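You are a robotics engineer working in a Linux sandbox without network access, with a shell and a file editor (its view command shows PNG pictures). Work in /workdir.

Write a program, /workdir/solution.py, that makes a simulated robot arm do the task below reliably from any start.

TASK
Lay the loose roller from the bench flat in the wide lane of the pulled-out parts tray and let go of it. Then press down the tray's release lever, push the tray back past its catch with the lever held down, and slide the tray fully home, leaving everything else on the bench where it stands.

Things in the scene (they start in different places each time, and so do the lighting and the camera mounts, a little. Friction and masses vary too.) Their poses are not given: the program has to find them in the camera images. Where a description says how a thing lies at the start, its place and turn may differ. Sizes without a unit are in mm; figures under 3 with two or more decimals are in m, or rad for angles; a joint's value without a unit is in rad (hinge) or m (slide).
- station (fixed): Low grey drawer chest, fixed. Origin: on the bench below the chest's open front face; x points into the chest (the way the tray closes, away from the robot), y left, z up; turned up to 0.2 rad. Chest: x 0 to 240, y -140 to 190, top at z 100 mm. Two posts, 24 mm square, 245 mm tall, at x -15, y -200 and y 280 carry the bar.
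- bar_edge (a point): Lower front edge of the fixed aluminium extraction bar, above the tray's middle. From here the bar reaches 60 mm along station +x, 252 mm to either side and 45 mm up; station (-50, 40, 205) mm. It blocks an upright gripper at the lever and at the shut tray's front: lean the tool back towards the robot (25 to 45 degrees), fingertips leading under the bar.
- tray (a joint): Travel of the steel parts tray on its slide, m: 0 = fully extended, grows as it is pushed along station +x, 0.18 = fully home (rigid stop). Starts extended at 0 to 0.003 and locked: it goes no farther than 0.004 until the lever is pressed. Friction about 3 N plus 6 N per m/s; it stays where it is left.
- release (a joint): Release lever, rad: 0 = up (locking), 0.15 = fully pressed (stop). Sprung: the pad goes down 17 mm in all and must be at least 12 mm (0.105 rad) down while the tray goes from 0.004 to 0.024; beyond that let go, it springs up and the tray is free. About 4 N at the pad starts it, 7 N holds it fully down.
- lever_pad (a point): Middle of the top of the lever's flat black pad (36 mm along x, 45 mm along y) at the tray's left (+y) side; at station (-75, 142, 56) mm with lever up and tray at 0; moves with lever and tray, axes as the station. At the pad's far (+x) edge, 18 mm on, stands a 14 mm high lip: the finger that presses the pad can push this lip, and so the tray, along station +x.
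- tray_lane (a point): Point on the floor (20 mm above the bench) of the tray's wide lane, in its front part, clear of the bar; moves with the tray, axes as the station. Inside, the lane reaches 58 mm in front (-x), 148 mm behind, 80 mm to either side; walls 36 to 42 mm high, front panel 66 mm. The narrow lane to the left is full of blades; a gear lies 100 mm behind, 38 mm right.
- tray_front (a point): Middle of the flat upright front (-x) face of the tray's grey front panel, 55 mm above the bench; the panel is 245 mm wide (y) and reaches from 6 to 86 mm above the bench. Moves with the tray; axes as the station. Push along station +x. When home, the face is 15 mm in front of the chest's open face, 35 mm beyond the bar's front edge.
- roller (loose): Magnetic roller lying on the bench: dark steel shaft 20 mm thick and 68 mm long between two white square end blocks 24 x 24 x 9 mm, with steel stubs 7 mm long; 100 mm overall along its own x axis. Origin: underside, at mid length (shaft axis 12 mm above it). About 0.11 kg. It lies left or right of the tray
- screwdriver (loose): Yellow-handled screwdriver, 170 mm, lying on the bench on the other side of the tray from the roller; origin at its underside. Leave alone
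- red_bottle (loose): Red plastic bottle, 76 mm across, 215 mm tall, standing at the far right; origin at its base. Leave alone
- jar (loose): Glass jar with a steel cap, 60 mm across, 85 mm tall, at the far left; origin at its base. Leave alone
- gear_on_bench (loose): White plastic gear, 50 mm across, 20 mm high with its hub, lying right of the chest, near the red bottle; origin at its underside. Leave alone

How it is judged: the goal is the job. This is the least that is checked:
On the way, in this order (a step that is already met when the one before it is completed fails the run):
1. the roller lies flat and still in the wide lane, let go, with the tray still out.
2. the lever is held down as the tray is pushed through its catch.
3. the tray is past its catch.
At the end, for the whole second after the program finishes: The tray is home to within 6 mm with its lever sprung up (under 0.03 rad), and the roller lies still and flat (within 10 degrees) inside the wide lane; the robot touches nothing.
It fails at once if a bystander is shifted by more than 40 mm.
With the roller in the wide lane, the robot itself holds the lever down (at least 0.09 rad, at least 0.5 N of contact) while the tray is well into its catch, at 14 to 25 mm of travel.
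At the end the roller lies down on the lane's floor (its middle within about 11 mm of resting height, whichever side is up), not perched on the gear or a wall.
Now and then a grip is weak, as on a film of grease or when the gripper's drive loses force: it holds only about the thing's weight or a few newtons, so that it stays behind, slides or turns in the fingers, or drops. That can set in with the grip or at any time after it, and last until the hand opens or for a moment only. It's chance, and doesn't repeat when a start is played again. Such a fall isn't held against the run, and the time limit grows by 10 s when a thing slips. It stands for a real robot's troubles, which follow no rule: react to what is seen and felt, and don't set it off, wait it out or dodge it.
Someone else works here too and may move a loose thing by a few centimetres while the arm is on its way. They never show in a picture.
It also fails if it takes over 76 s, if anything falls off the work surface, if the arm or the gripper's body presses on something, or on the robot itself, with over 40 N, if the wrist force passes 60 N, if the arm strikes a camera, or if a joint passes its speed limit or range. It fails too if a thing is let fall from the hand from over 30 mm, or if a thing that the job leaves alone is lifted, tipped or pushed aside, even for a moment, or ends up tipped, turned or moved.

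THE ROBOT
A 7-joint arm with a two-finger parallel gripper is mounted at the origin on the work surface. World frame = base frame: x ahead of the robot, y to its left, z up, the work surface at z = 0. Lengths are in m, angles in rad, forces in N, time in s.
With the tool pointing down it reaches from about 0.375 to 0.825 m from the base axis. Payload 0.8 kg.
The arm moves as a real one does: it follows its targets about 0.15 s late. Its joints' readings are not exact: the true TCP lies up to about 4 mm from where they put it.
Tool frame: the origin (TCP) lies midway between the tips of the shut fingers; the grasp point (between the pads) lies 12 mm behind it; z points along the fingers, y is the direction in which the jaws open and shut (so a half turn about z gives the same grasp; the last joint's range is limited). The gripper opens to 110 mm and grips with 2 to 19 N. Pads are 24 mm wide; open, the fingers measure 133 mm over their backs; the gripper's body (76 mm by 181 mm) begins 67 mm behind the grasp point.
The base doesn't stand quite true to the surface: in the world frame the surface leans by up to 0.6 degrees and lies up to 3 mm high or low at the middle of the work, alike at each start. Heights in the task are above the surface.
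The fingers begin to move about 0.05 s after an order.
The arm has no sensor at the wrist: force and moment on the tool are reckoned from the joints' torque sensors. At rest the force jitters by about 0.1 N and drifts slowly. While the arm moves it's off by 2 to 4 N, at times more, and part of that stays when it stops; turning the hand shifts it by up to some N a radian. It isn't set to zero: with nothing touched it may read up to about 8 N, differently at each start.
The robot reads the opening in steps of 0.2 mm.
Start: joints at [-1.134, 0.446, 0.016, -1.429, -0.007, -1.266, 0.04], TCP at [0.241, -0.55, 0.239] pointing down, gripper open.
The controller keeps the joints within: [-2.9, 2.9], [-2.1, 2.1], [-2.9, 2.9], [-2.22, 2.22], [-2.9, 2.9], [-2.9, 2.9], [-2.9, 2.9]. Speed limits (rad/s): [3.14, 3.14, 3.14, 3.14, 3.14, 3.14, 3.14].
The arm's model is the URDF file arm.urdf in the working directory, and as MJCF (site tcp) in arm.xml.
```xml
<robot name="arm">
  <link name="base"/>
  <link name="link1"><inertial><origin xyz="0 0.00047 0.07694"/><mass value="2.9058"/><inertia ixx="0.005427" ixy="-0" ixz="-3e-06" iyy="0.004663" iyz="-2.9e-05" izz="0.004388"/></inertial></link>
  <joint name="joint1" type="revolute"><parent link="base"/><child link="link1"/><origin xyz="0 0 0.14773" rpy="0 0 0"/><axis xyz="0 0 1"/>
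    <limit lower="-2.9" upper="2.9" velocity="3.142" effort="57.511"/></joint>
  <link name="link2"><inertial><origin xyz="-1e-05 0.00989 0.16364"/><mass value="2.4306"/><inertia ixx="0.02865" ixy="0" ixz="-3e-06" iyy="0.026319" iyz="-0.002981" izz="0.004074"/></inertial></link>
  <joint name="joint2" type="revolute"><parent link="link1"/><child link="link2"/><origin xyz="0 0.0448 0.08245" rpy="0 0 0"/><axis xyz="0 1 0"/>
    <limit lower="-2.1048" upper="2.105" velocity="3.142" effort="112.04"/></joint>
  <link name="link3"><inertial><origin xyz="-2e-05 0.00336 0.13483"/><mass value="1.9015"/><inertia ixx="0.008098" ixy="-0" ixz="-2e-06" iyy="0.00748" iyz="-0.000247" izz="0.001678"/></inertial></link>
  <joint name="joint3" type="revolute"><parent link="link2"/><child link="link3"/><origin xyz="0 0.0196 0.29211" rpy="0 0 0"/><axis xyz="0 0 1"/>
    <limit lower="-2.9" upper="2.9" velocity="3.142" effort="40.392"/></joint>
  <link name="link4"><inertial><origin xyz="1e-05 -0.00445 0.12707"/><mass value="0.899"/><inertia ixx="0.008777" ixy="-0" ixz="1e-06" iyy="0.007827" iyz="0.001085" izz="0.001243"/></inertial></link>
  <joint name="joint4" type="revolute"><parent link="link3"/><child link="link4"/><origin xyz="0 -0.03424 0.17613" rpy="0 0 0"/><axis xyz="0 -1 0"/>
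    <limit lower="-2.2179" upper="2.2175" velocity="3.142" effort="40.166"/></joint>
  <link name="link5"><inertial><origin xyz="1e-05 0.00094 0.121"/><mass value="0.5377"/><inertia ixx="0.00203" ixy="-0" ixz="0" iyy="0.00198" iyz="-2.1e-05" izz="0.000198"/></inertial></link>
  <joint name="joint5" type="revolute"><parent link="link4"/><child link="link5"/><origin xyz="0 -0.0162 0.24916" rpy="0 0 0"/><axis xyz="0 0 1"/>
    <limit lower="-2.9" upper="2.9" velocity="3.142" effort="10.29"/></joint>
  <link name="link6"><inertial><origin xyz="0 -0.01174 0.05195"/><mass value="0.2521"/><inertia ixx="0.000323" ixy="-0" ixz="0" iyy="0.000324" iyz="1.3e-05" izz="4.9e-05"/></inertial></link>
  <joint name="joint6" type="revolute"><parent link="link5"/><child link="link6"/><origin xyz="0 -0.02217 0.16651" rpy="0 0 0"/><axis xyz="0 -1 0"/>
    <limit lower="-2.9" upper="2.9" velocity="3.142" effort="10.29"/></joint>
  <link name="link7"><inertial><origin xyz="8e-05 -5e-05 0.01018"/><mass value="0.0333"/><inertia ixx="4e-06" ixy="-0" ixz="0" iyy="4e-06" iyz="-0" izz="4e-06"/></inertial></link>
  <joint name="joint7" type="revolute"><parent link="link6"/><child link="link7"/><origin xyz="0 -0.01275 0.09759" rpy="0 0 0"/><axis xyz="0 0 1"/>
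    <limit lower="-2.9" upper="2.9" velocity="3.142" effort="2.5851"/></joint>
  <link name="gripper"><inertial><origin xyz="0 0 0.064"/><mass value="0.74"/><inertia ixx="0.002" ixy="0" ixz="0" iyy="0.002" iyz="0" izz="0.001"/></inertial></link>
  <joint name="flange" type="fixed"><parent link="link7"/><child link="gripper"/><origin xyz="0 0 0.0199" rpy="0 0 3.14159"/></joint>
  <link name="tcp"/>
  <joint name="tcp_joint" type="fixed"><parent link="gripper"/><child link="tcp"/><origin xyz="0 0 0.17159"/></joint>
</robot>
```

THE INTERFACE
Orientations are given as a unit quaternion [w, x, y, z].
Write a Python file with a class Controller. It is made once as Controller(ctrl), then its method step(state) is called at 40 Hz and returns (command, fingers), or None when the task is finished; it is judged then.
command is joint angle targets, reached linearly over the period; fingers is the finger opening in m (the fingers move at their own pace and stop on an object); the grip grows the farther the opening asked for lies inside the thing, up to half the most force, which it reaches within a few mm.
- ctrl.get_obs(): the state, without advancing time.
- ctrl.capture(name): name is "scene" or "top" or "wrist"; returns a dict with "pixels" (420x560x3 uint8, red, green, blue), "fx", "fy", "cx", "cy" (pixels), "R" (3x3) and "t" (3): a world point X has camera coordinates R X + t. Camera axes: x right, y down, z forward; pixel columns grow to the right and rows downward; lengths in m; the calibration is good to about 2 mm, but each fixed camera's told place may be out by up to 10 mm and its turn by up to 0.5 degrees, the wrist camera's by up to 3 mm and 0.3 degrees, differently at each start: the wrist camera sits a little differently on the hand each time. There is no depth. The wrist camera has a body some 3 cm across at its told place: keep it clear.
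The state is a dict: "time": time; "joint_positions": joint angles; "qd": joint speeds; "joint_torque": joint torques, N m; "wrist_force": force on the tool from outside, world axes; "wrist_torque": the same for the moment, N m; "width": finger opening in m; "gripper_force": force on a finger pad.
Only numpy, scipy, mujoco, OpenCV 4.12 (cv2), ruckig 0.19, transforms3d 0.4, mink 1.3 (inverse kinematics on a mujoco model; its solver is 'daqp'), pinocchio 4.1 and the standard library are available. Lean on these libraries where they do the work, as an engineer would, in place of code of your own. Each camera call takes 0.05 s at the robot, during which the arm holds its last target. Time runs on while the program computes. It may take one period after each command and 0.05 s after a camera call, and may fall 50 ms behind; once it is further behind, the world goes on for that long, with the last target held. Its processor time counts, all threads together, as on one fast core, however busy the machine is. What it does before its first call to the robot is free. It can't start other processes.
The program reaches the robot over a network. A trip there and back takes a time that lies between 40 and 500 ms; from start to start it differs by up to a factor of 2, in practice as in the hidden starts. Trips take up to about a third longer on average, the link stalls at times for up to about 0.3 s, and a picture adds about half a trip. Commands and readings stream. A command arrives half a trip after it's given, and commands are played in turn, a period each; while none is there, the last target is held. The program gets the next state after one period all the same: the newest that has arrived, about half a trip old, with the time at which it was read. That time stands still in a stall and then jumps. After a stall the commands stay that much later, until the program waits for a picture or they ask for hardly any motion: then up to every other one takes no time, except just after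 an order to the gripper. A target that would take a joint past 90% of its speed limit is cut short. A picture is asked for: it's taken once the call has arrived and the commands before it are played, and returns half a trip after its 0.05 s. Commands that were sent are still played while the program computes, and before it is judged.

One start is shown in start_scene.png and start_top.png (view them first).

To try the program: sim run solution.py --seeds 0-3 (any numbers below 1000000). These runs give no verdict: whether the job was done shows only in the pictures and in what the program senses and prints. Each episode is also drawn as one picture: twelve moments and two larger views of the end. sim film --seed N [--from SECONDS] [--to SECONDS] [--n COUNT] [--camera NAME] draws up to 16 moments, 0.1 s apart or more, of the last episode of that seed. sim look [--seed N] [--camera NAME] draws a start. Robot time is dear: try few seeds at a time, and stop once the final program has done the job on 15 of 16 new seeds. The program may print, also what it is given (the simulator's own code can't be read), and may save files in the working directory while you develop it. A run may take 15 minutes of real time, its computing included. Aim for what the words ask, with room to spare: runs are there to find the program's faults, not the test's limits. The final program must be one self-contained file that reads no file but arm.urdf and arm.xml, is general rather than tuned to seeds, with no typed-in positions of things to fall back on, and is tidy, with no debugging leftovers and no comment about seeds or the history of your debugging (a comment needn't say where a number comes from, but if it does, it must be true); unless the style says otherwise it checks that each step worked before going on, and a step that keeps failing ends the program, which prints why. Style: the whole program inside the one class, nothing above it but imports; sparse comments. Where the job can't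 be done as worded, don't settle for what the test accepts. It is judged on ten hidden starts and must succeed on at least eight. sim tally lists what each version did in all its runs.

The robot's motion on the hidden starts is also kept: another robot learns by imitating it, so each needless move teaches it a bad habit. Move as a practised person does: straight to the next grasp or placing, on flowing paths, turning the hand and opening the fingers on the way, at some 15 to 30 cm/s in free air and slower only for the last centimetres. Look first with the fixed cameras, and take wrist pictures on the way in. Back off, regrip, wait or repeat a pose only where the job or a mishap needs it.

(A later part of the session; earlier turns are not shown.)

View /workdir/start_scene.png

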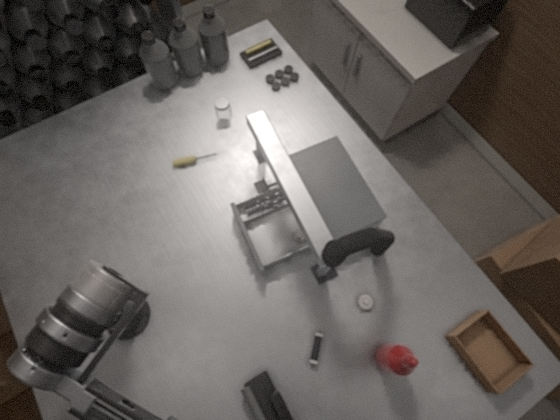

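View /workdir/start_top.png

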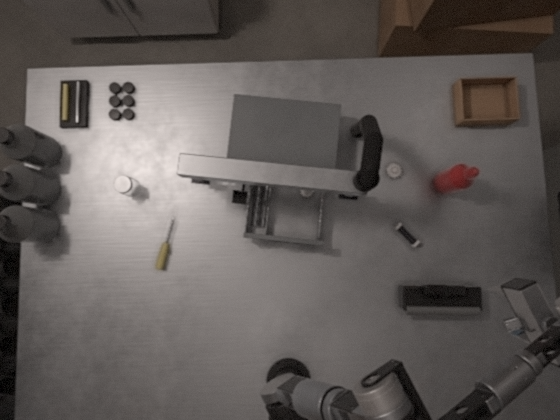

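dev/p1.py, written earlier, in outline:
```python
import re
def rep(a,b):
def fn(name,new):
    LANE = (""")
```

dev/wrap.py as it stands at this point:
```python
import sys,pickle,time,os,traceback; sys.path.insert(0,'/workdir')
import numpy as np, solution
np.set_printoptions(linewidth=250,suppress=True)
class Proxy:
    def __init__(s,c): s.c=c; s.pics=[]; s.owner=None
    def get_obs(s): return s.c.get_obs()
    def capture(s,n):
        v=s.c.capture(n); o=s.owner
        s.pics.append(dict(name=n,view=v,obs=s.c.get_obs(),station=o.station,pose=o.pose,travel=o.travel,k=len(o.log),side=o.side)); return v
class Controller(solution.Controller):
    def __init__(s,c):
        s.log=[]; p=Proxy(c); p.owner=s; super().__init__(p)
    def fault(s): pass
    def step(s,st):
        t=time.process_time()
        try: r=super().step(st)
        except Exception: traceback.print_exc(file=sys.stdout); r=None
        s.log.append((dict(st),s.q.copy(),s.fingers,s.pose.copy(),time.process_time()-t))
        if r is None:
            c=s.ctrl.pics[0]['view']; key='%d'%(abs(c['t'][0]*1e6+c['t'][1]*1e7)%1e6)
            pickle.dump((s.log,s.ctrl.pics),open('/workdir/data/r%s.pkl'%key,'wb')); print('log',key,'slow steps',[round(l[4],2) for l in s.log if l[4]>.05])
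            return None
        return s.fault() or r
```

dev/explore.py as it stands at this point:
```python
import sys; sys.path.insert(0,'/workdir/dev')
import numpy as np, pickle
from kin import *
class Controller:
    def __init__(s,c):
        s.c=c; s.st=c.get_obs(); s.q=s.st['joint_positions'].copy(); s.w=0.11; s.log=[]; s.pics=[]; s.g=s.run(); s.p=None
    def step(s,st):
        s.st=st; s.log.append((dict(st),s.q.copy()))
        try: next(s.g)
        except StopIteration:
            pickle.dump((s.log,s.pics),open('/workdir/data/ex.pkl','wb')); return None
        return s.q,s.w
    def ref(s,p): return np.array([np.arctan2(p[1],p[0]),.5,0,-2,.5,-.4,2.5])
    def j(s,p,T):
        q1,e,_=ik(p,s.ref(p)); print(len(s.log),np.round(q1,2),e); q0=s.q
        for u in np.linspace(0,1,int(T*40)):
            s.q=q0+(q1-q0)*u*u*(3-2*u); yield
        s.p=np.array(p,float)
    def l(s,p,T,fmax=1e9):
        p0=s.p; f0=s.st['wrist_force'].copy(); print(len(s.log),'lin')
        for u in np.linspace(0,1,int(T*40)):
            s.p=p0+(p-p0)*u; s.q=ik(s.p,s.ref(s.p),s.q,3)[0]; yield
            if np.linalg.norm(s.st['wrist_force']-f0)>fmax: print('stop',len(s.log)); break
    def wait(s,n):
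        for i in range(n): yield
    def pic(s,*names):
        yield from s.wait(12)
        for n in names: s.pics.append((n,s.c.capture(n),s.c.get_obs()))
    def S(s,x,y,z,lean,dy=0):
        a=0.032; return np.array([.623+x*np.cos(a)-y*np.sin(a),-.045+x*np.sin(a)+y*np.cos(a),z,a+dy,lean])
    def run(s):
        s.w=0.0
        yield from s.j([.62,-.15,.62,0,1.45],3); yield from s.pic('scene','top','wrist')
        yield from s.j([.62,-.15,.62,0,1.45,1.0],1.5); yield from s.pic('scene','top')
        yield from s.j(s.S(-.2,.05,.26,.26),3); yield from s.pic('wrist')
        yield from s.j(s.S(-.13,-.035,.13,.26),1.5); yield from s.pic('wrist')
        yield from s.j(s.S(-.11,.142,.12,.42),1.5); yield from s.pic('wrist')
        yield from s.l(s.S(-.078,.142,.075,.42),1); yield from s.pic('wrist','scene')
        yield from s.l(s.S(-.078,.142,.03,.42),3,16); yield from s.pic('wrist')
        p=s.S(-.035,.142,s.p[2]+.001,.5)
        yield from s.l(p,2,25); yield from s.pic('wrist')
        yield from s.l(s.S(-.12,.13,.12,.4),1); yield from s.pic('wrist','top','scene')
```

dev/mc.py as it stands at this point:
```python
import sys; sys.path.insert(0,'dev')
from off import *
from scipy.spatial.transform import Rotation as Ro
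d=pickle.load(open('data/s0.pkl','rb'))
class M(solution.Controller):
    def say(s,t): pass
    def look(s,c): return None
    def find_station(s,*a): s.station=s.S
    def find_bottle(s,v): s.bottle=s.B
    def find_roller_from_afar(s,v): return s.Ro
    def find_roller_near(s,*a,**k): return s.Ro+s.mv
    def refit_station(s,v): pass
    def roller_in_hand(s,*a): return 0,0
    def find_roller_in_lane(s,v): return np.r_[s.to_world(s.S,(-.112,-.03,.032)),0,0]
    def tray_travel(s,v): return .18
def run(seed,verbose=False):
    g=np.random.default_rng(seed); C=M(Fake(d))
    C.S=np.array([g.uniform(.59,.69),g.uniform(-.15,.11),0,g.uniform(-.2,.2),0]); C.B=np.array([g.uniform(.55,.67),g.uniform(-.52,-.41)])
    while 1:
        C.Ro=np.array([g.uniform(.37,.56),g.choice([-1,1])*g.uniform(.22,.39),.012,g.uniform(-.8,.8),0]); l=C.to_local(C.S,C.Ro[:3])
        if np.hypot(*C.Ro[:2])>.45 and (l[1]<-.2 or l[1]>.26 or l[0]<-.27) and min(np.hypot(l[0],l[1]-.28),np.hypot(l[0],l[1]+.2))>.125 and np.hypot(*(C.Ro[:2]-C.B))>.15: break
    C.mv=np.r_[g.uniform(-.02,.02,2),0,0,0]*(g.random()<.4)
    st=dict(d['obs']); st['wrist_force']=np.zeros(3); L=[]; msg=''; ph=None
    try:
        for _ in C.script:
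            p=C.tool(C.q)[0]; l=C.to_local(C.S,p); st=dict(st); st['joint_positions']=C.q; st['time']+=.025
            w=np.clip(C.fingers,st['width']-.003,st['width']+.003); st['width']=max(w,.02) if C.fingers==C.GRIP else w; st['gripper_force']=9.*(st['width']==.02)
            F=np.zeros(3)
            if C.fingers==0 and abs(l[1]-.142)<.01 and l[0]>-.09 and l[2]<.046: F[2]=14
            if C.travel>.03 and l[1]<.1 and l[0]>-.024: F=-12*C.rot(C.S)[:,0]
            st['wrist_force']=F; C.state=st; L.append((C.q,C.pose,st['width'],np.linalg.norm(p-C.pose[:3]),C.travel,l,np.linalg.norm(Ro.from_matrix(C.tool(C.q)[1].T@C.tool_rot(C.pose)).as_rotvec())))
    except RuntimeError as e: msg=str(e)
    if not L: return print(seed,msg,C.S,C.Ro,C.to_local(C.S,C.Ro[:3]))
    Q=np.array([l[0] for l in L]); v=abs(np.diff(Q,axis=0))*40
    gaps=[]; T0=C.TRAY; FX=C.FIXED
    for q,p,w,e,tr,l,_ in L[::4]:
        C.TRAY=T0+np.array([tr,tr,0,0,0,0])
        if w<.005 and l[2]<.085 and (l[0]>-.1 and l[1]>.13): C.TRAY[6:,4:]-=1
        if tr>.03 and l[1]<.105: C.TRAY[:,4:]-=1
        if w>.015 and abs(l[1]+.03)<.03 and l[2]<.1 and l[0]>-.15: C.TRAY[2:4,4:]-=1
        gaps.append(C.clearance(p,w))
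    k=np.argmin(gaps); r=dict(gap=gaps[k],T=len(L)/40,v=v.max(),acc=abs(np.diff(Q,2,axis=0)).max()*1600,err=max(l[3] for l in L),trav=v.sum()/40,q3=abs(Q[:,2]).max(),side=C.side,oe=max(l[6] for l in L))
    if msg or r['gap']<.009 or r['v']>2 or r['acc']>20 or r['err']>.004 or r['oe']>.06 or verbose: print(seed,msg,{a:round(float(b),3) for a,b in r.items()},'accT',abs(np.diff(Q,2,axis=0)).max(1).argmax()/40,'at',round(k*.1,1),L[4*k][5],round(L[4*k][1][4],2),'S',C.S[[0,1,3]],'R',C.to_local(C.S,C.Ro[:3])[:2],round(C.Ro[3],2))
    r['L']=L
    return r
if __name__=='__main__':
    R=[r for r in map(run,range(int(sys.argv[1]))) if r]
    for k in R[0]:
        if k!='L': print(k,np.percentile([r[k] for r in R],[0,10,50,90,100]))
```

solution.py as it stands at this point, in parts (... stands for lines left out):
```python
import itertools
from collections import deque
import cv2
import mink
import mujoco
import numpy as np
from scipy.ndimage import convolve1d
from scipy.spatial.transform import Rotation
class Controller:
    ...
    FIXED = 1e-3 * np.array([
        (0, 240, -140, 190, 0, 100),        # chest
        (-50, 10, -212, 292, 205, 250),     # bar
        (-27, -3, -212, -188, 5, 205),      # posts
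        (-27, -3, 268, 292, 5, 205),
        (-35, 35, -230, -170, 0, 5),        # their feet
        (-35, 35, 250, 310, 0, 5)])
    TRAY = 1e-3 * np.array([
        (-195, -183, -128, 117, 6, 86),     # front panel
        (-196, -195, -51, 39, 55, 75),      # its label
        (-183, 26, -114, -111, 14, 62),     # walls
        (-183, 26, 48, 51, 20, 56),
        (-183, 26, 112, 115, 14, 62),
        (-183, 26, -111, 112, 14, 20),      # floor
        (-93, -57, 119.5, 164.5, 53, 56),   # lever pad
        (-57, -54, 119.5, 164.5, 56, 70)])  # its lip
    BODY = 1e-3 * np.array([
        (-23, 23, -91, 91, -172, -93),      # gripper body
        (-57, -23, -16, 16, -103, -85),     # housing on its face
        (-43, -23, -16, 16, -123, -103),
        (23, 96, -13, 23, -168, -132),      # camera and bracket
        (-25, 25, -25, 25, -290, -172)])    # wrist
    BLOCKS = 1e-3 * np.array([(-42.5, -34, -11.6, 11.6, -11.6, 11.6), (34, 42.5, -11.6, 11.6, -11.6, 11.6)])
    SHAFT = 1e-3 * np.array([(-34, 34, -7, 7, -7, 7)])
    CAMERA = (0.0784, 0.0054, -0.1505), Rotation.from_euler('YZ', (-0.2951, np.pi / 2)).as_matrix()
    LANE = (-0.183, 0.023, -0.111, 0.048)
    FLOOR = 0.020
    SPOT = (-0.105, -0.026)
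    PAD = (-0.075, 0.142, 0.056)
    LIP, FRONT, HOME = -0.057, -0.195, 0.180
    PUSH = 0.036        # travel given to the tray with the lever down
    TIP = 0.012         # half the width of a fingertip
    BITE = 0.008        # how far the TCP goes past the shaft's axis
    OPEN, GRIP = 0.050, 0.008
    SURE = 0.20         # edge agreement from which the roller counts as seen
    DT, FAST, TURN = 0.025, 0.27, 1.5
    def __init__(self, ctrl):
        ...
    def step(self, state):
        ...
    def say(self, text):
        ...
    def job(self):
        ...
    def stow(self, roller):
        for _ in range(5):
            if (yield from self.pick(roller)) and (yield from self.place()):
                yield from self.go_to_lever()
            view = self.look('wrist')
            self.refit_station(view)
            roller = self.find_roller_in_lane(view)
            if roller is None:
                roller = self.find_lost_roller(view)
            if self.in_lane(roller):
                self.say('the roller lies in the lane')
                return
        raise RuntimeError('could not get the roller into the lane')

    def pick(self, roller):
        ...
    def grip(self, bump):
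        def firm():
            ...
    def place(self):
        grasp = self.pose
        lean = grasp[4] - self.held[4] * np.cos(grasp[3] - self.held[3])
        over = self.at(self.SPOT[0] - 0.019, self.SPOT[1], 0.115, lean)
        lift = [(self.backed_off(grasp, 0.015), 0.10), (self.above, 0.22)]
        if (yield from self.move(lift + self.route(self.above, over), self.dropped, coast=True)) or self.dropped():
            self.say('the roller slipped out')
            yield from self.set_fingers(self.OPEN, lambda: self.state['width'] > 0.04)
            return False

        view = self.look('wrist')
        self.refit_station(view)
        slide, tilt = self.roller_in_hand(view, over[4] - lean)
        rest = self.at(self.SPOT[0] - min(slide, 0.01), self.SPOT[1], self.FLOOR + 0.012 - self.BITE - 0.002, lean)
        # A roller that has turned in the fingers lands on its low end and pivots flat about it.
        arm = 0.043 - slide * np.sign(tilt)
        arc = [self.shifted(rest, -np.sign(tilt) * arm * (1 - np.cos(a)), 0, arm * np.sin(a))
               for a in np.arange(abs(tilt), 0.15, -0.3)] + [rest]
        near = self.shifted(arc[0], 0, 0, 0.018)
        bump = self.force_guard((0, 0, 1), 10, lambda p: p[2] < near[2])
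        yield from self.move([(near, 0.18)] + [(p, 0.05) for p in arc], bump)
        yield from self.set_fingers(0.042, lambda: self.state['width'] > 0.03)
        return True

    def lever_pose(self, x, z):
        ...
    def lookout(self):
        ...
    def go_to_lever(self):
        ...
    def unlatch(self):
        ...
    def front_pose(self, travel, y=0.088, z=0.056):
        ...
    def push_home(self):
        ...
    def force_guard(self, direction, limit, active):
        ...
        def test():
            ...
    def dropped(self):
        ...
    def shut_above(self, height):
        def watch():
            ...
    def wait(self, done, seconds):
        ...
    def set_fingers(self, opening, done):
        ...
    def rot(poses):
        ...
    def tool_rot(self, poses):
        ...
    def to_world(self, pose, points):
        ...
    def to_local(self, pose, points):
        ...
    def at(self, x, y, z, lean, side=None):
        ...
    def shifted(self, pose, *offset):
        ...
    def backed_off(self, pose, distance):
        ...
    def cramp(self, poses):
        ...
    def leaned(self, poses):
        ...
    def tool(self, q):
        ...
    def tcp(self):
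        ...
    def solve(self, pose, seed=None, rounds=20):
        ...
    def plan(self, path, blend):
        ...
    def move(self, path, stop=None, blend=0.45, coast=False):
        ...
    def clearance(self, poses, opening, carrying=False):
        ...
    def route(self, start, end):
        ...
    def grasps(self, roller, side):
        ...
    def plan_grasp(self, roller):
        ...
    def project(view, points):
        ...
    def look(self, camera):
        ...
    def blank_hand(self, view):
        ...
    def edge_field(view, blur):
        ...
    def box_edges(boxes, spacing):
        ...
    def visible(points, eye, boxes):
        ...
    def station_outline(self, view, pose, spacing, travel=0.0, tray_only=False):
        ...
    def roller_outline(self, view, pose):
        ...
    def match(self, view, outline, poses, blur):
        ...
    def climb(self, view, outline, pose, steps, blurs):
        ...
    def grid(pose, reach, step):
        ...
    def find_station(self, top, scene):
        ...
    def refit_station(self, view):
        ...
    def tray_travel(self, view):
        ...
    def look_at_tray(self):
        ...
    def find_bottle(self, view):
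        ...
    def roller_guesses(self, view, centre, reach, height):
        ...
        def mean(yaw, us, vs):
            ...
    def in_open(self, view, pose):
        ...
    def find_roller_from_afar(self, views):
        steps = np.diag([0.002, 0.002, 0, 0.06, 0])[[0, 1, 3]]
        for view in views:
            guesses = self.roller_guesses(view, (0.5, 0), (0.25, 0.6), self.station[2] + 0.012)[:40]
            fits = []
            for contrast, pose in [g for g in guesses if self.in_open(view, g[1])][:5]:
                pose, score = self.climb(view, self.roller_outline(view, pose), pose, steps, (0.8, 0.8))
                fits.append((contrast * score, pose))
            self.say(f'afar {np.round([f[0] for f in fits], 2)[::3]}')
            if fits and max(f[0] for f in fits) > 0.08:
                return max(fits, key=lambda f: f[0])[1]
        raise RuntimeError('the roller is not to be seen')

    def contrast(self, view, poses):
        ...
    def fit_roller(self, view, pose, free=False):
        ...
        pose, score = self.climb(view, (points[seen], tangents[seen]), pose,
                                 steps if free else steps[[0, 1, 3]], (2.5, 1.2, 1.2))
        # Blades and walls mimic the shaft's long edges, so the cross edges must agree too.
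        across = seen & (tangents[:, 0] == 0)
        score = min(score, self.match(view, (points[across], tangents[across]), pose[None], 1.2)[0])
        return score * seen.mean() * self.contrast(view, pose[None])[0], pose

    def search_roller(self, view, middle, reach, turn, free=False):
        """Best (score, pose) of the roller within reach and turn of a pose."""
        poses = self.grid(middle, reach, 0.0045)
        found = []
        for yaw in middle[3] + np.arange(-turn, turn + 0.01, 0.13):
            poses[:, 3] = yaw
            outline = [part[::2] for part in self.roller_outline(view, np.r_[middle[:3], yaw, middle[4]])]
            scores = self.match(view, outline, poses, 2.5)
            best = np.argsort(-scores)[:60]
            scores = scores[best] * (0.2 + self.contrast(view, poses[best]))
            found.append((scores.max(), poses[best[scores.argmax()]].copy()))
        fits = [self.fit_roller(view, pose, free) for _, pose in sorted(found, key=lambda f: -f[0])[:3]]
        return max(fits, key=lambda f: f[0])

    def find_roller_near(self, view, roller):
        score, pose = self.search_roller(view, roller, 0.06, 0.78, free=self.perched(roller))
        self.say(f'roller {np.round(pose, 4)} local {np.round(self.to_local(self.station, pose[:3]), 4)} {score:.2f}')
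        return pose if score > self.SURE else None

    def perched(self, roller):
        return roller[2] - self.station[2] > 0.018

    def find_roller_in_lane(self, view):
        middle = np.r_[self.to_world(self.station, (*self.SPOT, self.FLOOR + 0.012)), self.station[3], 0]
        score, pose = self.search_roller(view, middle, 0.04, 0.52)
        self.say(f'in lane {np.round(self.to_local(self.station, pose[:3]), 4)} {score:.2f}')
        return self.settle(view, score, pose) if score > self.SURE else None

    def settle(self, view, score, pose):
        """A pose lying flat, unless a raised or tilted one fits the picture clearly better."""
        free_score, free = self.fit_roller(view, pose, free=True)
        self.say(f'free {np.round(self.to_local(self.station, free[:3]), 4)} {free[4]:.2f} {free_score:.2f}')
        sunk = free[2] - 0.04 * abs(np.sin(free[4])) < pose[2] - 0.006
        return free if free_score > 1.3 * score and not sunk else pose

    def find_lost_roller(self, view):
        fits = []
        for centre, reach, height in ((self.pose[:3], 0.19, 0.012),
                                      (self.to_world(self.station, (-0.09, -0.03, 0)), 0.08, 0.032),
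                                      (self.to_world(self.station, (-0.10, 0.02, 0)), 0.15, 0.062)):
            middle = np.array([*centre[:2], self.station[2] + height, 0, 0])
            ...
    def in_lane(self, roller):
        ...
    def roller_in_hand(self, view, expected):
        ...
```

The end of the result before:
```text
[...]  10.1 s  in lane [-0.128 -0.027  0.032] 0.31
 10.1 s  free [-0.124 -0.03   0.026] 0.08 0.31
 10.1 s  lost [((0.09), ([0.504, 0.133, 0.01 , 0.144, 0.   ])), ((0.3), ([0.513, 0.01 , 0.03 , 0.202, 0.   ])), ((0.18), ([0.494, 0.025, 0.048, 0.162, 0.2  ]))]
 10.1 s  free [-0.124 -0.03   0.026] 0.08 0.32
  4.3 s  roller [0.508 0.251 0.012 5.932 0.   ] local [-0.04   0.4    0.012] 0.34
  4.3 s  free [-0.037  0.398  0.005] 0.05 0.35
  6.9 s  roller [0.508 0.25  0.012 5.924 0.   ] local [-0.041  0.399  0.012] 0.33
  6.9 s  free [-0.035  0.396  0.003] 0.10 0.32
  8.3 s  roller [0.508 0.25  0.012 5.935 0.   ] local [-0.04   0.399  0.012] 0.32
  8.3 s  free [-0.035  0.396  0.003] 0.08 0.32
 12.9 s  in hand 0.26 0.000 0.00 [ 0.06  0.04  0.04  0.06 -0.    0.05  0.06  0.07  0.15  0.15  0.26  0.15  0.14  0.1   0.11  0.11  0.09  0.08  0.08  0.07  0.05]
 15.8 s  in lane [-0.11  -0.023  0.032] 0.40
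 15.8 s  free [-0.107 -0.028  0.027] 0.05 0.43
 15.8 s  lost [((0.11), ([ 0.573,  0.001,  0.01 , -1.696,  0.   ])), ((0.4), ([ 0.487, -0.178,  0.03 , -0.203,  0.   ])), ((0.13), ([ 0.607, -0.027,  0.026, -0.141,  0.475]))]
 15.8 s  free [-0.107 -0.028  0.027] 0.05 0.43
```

```bash
cd /workdir; cat > dev/p11.py <<'E'
import sys; sys.path.insert(0,'dev')
import p1; from p1 import rep,fn
fn('search_roller','''
    def search_roller(self, view, poses, turn, free=False):
        """Best (score, pose) of the roller among these places, turned by up to turn either way."""
        middle, poses, found = poses.mean(0), poses.copy(), []
        for yaw in middle[3] + np.arange(-turn, turn + 0.01, 0.13):
            poses[:, 3] = yaw
            outline = [part[::2] for part in self.roller_outline(view, np.r_[middle[:3], yaw, middle[4]])]
            scores = self.match(view, outline, poses, 2.5)
            best = np.argsort(-scores)[:60]
            scores = scores[best] * (0.2 + self.contrast(view, poses[best]))
            found.append((scores.max(), poses[best[scores.argmax()]].copy()))
        fits = [self.fit_roller(view, pose, free) for _, pose in sorted(found, key=lambda f: -f[0])[:3]]
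        return max(fits, key=lambda f: f[0])

    def places(self, x0, x1, y0, y1, z):
        """A grid of poses over a rectangle of the station's frame."""
        points = np.stack(np.meshgrid(np.arange(x0, x1, 0.0045), np.arange(y0, y1, 0.0045), [z]), -1).reshape(-1, 3)
        return np.c_[self.to_world(self.station, points), np.tile(self.station[3:], (len(points), 1))]
''')
rep("self.search_roller(view, roller, 0.06, 0.78,","self.search_roller(view, self.grid(roller, 0.06, 0.0045), 0.78,")
fn('find_roller_in_lane','''
    def find_roller_in_lane(self, view, turn=0.52):
        x0, x1, y0, y1 = self.LANE
        places = self.places(x0 + 0.012, x1 - 0.05, y0 + 0.012, y1 - 0.01, self.FLOOR + 0.012)
        score, pose = self.search_roller(view, places, turn)
        self.say(f'in lane {np.round(self.to_local(self.station, pose[:3]), 4)} {score:.2f}')
        return score, pose
''')
fn('find_lost_roller','''
    def find_roller_again(self, view, placed):
        """Where the roller is after it has left the hand: in the lane, on the bench or perched on the tray."""
        fits = [self.find_roller_in_lane(view, 0.52 if placed else np.pi / 2)]
        if not placed or fits[0][0] < 1.2 * self.SURE:
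            if placed:
                fits.append(self.find_roller_in_lane(view, np.pi / 2))
            x, y, _ = self.to_local(self.station, self.pose[:3])
            bench = self.places(x - 0.13, x + 0.15, y - 0.2, y + 0.2, 0.012)
            fits.append(self.search_roller(view, bench[self.on_open_bench(bench)], np.pi / 2))
            for height in (0.045, 0.068):
                score, pose = self.search_roller(view, self.places(-0.22, -0.02, -0.15, 0.17, height), np.pi / 2, True)
                fits.append((score / 1.2, pose))
            self.say(f'lost {[(round(f[0], 2), np.round(self.to_local(self.station, f[1][:3]), 3), f[1][3:].round(2)) for f in fits]}')
        score, pose = max(fits, key=lambda f: f[0])
        if score < 0.8 * self.SURE:
            return self.find_roller_from_afar(self.look(camera) for camera in ('top', 'scene'))
        return self.settle(view, score, pose)
''')
fn('in_open','''
    def on_open_bench(self, poses):
        x, y, _ = self.to_local(self.station, poses[..., :3]).T
        return ~((x > -0.205) & (np.abs(y) < 0.125) | (x > -0.04) & (y > -0.235) & (y < 0.315))
''')
rep("""            for contrast, pose in [g for g in guesses if self.in_open(view, g[1])][:5]:
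""","""            eye = self.to_local(self.station, view['eye'])
            guesses = [(contrast, pose) for contrast, pose in guesses if self.on_open_bench(pose) and self.visible(
                self.to_local(self.station, pose[None, :3]), eye, np.vstack([self.FIXED, self.TRAY]))[0]]
            for contrast, pose in guesses[:6]:
""")
rep("""            if (yield from self.pick(roller)) and (yield from self.place()):
                yield from self.go_to_lever()
""","""            placed = (yield from self.pick(roller)) and (yield from self.place())
            if placed:
                yield from self.go_to_lever()
""")
rep("""            roller = self.find_roller_in_lane(view)
            if roller is None:
                roller = self.find_lost_roller(view)
""","""            roller = self.find_roller_again(view, placed)
""")
rep("""            yield from self.set_fingers(self.OPEN, lambda: self.state['width'] > 0.04)
            return False
""","""            yield from self.set_fingers(self.OPEN, lambda: self.state['width'] > 0.045)
            return False
""")
open('solution.py','w').write(p1.s)
E
python dev/p11.py
sed -i 's/def find_roller_in_lane(s,v)/def find_roller_again(s,v,p)/' dev/mc.py
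cat > dev/drop.py <<'E'
import sys; sys.path.insert(0,'/workdir/dev')
import wrap, numpy as np
class Controller(wrap.Controller):
    n=0; trig=None
    def fault(s):
        if s.fingers==s.GRIP and s.n==0:
            l=s.to_local(s.station,s.tcp())
            if s.trig is None: s.trig=np.random.default_rng().uniform(.03,1)*abs(l[1]+.026)
            if l[2]>.03 and abs(l[1]+.026)<s.trig: s.n=1; print('FAULT at',l.round(3))
        if 0<s.n<8: s.n+=1; return s.q,.026
E
cat > dev/r.sh <<'E'
sim run $1 --seeds $2 | sed 's/np.float..//g; s/array//g; s/(forces smoothed.*limit)//' | cut -c1-260
E
bash dev/r.sh dev/drop.py 10-11
```

```text
seed 10: ran (25.88 s, 1.0 s of it while the program computed)
  peaks : {'wrist_N': 20.98, 'joint_speed': 0.48}
  printed:
      0.3 s  afar [0.2  0.04]
      4.5 s  roller [0.5215 0.3135 0.012  0.072  0.    ] local [-0.2154  0.3343  0.012 ] 0.37
    FAULT at [-0.213  0.185  0.116]
      8.4 s  the roller slipped out
      8.8 s  station [ 0.69   -0.0539 -0.0025 -0.1359  0.    ] [ 2.5 -6.  -2.5  6.   0. ] 0.24 n=417
      8.8 s  in lane [-0.0445 -0.005   0.032 ] 0.09
      8.8 s  lost [((0.09), ([-0.044, -0.005,  0.032]), ([1.33, 0.  ])), ((0.4), ([-0.186,  0.147,  0.012]), ([0.78, 0.  ])), ((0.31), ([-0.184,  0.151,  0.006]), ([0.79, 0.05])), ((0.18), ([-0.052,  0.138,  0.081]), ([0.37, 0.  ]))]
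      8.8 s  free [-0.183   0.1519  0.0043] 0.08 0.35
     11.0 s  roller [0.5243 0.1207 0.0095 0.7833 0.    ] local [-0.1878  0.1506  0.012 ] 0.34
     14.7 s  station [ 0.69   -0.0524 -0.004  -0.1359  0.    ] [ 0.   1.5 -1.5  0.   0. ] 0.28 n=360
     14.7 s  in hand 0.27 0.002 0.00 [0.13 0.05 0.   0.04 0.02 0.08 0.15 0.19 0.24 0.22 0.27 0.18 0.22 0.18 0.17 0.16 0.16 0.18 0.17 0.14 0.11]
     17.7 s  station [ 0.691  -0.0529 -0.0015 -0.1299  0.    ] [ 1.  -0.5  2.5  6.   0. ] 0.26 n=365
     17.7 s  in lane [-0.1051 -0.0262  0.032 ] 0.39
     17.7 s  free [-0.1021 -0.0298  0.0278] 0.03 0.42
     17.7 s  the roller lies in the lane
     19.3 s  lever stop felt True -0.7
     20.3 s  the tray is past its catch
     23.9 s  home stop felt True -3.5
     24.6 s  the tray is at 182 mm
     24.6 s  done
    log 522993 slow steps [0.22, 0.65, 0.06, 0.05, 0.06]
seed 11: ran (25.82 s, 1.02 s of it while the program computed)
  peaks : {'wrist_N': 16.64, 'joint_speed': 0.43}
  printed:
      0.3 s  afar [0.26 0.01]
      4.8 s  roller [0.4245 0.4265 0.012  0.7827 0.    ] local [-0.2751  0.5084  0.012 ] 0.46
    FAULT at [-0.247  0.292  0.115]
      8.9 s  the roller slipped out
      9.2 s  station [ 0.6161 -0.1172 -0.0015 -0.1819  0.    ] [13.   6.  -1.5  0.   0. ] 0.19 n=299
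      9.2 s  in lane [-0.1176 -0.0966  0.032 ] 0.01
      9.2 s  lost [((0.01), ([-0.118, -0.097,  0.032]), ([-0.19,  0.  ])), ((0.39), ([-0.248,  0.204,  0.012]), ([0.11, 0.  ])), ((0.18), ([-0.015,  0.146,  0.023]), ([-1.76, -0.28])), ((0.14), ([-0.055,  0.128,  0.054]), ([-1.78, -0.18]))]
      9.2 s  free [-0.2472  0.2055  0.0095] 0.05 0.40
     11.0 s  roller [0.4088 0.1297 0.0105 0.1098 0.    ] local [-0.2485  0.2053  0.012 ] 0.36
     14.9 s  station [ 0.6176 -0.1188 -0.002  -0.1859  0.    ] [ 1.5 -1.5 -0.5 -4.   0. ] 0.26 n=402
     14.9 s  in hand 0.30 0.000 0.00 [ 0.07  0.07 -0.01  0.02 -0.02  0.03  0.05  0.1   0.16  0.17  0.3   0.2   0.17  0.16  0.14  0.14  0.13  0.15  0.13  0.09  0.08]
     17.9 s  station [ 0.6191 -0.1168 -0.0035 -0.1819  0.    ] [ 1.5  2.  -1.5  4.   0. ] 0.24 n=303
     17.9 s  in lane [-0.1048 -0.0263  0.032 ] 0.41
     17.9 s  free [-0.104  -0.0269  0.0309] 0.03 0.43
     17.9 s  the roller lies in the lane
     19.3 s  lever stop felt True 1.3
     20.3 s  the tray is past its catch
     23.9 s  home stop felt True -4.2
     24.5 s  the tray is at 180 mm
     24.5 s  done
    log 186314 slow steps [0.21, 0.67, 0.05, 0.06, 0.06]
seed 10 drawn, picture: /workdir/pics/film_27_10.png
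seed 11 drawn, picture: /workdir/pics/film_27_11.png
2 run
```

```bash
cd /workdir; sed 's/s.trig=np.random.*/s.trig=.20 if l[1]>0 else .16/' dev/drop.py > dev/drop2.py; bash dev/r.sh dev/drop2.py 2-5
```

```text
seed 2: ran (14.0 s, 0.96 s of it while the program computed)
  peaks : {'wrist_N': 2.18, 'joint_speed': 0.41}; upsets: ['roller was moved 19 mm at 4.0 s']
  printed:
      0.3 s  afar [0.19 0.03]
      4.7 s  roller [0.565  0.3595 0.012  0.3595 0.    ] local [-0.1715  0.4298  0.012 ] 0.35
    FAULT at [-0.178  0.169  0.118]
      9.1 s  the roller slipped out
      9.5 s  station [ 0.6691 -0.0935 -0.001  -0.1638  0.    ] [ 5. -1. -1.  0.  0.] 0.25 n=430
      9.5 s  in lane [-0.1289  0.0358  0.032 ] 0.05
      9.5 s  lost [((0.05), ([-0.129,  0.036,  0.032]), ([-0.35,  0.  ])), ((0.05), ([-0.184,  0.137,  0.012]), ([1.41, 0.  ])), ((0.22), ([-0.123,  0.089,  0.045]), ([-0.47,  0.2 ])), ((0.2), ([-0.138,  0.077,  0.061]), ([-0.35,  0.18]))]
      9.5 s  free [-0.1229  0.0886  0.0461] 0.18 0.27
     12.6 s  roller [ 0.5527  0.019   0.0484 -0.387  -0.35  ] local [-0.1332  0.0921  0.0494] 0.31
    Giving up: no room to grasp the roller
    log 459364 slow steps [0.21, 0.66, 0.08]
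seed 3: ran (42.99 s, 3.12 s of it while the program computed)
  peaks : {'wrist_N': 22.37, 'joint_speed': 0.41}; upsets: ['roller was moved 25 mm at 3.7 s']
  printed:
      0.3 s  afar [0.27 0.04]
      4.7 s  roller [0.5125 0.409  0.012  0.287  0.    ] local [-0.0947  0.4557  0.012 ] 0.36
    FAULT at [-0.121  0.172  0.109]
      9.3 s  the roller slipped out
      9.8 s  station [ 0.625  -0.0372 -0.0025  0.0321  0.    ] [ 0.5  5.5 -2.5 -6.   0. ] 0.26 n=363
      9.8 s  in lane [-0.0361  0.0185  0.032 ] 0.04
      9.8 s  lost [((0.04), ([-0.036,  0.019,  0.032]), ([-1.49,  0.  ])), ((0.11), ([-0.046, -0.184,  0.012]), ([-1.25,  0.  ])), ((0.3), ([-0.121,  0.086,  0.038]), ([-0.03,  0.25])), ((0.27), ([-0.127,  0.083,  0.046]), ([0.01, 0.15]))]
      9.8 s  free [-0.1217  0.0853  0.0388] 0.25 0.36
     11.5 s  roller [0.4961 0.0357 0.0413 0.1263 0.275 ] local [-0.1265  0.0771  0.0438] 0.22
     12.9 s  the fingers came down on something
     14.0 s  station [ 0.625  -0.0372 -0.0005  0.0341  0.    ] [0. 0. 2. 2. 0.] 0.24 n=415
     14.0 s  in lane [-0.1265 -0.089   0.032 ] 0.06
     14.0 s  lost [((0.06), ([-0.126, -0.089,  0.032]), ([0., 0.])), ((0.17), ([-0.042,  0.143,  0.012]), ([1.54, 0.  ])), ((0.18), ([-0.144,  0.076,  0.068]), ([0.13, 0.03])), ((0.21), ([-0.152,  0.08 ,  0.081]), ([ 0.04, -0.15]))]
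     14.0 s  free [-0.1478  0.0803  0.0793] -0.25 0.24
     15.5 s  roller [ 0.4774  0.0392  0.076   0.0283 -0.125 ] local [-0.1449  0.0814  0.0765] 0.28
     18.2 s  the fingers missed the shaft
     19.9 s  station [ 0.625  -0.0362 -0.0005  0.0341  0.    ] [0. 1. 0. 0. 0.] 0.26 n=478
     19.9 s  in lane [-0.0399  0.0116  0.032 ] 0.06
     19.9 s  lost [((0.06), ([-0.04 ,  0.012,  0.032]), ([1.59, 0.  ])), ((0.2), ([-0.057,  0.139,  0.012]), ([1.51, 0.  ])), ((0.19), ([-0.076,  0.13 ,  0.047]), ([1.62, 0.18])), ((0.22), ([-0.157,  0.083,  0.097]), ([ 0.08, -0.22]))]
     19.9 s  free [-0.1575  0.0812  0.1025] -0.38 0.25
     21.3 s  roller [ 0.4706  0.0408  0.0967  0.0283 -0.25  ] local [-0.1516  0.0822  0.0972] 0.30
     24.0 s  the fingers missed the shaft
     25.7 s  station [ 0.626  -0.0357 -0.001   0.0381  0.    ] [ 1.   0.5 -0.5  4.   0. ] 0.27 n=490
     25.7 s  in lane [-0.0307  0.0085  0.032 ] 0.07
     25.7 s  lost [((0.07), ([-0.031,  0.008,  0.032]), ([1.51, 0.  ])), ((0.11), ([-0.046,  0.268,  0.012]), ([1.2, 0. ])), ((0.26), ([-0.128,  0.08 ,  0.048]), ([0.03, 0.13])), ((0.25), ([-0.146,  0.081,  0.087]), ([ 0.03, -0.2 ]))]
     25.7 s  free [-0.1276  0.0797  0.0464] 0.15 0.31
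     27.2 s  roller [0.4966 0.0389 0.0443 0.0448 0.125 ] local [-0.1265  0.0795  0.0453] 0.29
     31.3 s  station [ 0.625  -0.0362 -0.0035  0.0341  0.    ] [-1.  -0.5 -2.5 -4.   0. ] 0.29 n=365
     31.3 s  in hand 0.23 0.002 0.45 [ 0.12  0.04  0.03 -0.    0.02  0.04  0.03  0.07  0.09  0.1   0.15  0.15  0.18  0.23  0.21  0.18  0.19  0.13  0.15  0.14  0.12]
     34.5 s  station [ 0.6255 -0.0372 -0.0015  0.0401  0.    ] [ 0.5 -1.   2.   6.   0. ] 0.28 n=376
     34.5 s  in lane [-0.1061 -0.0254  0.032 ] 0.36
     34.5 s  free [-0.1    -0.0314  0.0247] 0.08 0.40
     34.5 s  the roller lies in the lane
     36.2 s  lever stop felt True -1.9
     37.1 s  the tray is past its catch
     40.9 s  home stop felt True -1.1
     41.6 s  the tray is at 180 mm
     41.6 s  done
    log 232242 slow steps [0.22, 0.63, 0.07, 0.63, 0.07, 0.59, 0.06, 0.64, 0.07, 0.06, 0.05]
seed 4: ran (17.67 s, 0.3 s of it while the program computed)
  peaks : {'wrist_N': 20.36, 'joint_speed': 0.47}
  printed:
      0.3 s  afar [0.24 0.03]
      2.6 s  roller [ 0.502 -0.239  0.012  0.167  0.   ] local [-0.1411 -0.2293  0.012 ] 0.41
    FAULT at [-0.165 -0.184  0.112]
      6.5 s  station [ 0.6894 -0.035  -0.0025 -0.161   0.    ] [10.5  1.  -2.5  4.   0. ] 0.26 n=435
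      6.5 s  in hand 0.05 -0.016 -0.75 [0.04 0.03 0.04 0.04 0.02 0.05 0.03 0.04 0.03 0.03 0.02 0.02 0.02 0.03 0.04 0.03 0.02 0.02 0.02 0.03 0.03]
      9.6 s  station [ 0.6934 -0.0345 -0.004  -0.155   0.    ] [ 4.   0.5 -1.5  6.   0. ] 0.20 n=304
      9.6 s  in lane [-0.1177  0.0239  0.032 ] 0.35
      9.6 s  free [-0.1099  0.0209  0.0209] 0.10 0.37
      9.6 s  the roller lies in the lane
     11.1 s  lever stop felt True 2.4
     12.1 s  the tray is past its catch
     15.7 s  home stop felt True -4.4
     16.3 s  the tray is at 177 mm
     16.3 s  done
    log 616873 slow steps [0.21, 0.06, 0.05]
seed 5: ran (23.44 s, 0.97 s of it while the program computed)
  peaks : {'wrist_N': 19.4, 'joint_speed': 0.48}
  printed:
      0.2 s  afar [0.2  0.03]
      2.5 s  roller [ 0.474  -0.2465  0.012   0.1495  0.    ] local [-0.1399 -0.3568  0.012 ] 0.38
    FAULT at [-0.165 -0.181  0.119]
      6.6 s  the roller slipped out
      7.0 s  station [ 0.6446  0.1029 -0.003  -0.0843  0.    ] [ 0.5  6.  -3.   2.   0. ] 0.23 n=431
      7.0 s  in lane [-0.1327  0.0387  0.032 ] 0.08
      7.0 s  lost [((0.08), ([-0.133,  0.039,  0.032]), ([0.07, 0.  ])), ((0.32), ([-0.153, -0.175,  0.012]), ([-0.55,  0.  ])), ((0.08), ([-0.134,  0.039,  0.038]), ([0.06, 0.05])), ((0.12), ([-0.178, -0.15 ,  0.056]), ([-0.4 ,  0.12]))]
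      7.0 s  free [-0.1504 -0.1793  0.0043] 0.08 0.36
      8.8 s  roller [ 0.4797 -0.0587  0.009  -0.5425  0.    ] local [-0.1508 -0.1749  0.012 ] 0.39
     12.2 s  station [ 0.6446  0.1034 -0.0025 -0.0843  0.    ] [0.  0.5 0.5 0.  0. ] 0.23 n=399
     12.2 s  in hand 0.27 0.000 0.00 [0.09 0.02 0.01 0.06 0.06 0.07 0.08 0.13 0.16 0.18 0.27 0.25 0.23 0.17 0.16 0.15 0.16 0.14 0.11 0.11 0.1 ]
     15.2 s  station [ 0.6451  0.1034 -0.004  -0.0863  0.    ] [ 0.5  0.  -1.5 -2.   0. ] 0.25 n=290
     15.2 s  in lane [-0.1057 -0.0257  0.032 ] 0.45
     15.2 s  free [-0.1037 -0.0268  0.0297] 0.05 0.46
     15.2 s  the roller lies in the lane
     16.6 s  lever stop felt True 1.9
     17.5 s  the tray is past its catch
     21.5 s  home stop felt True 1.5
     22.1 s  the tray is at 178 mm
     22.1 s  done
    log 399320 slow steps [0.21, 0.63, 0.05, 0.06, 0.06]
seed 2 drawn, picture: /workdir/pics/film_31_2.png
seed 3 drawn, picture: /workdir/pics/film_31_3.png
seed 4 drawn, picture: /workdir/pics/film_31_4.png
seed 5 drawn, picture: /workdir/pics/film_31_5.png
4 run
```

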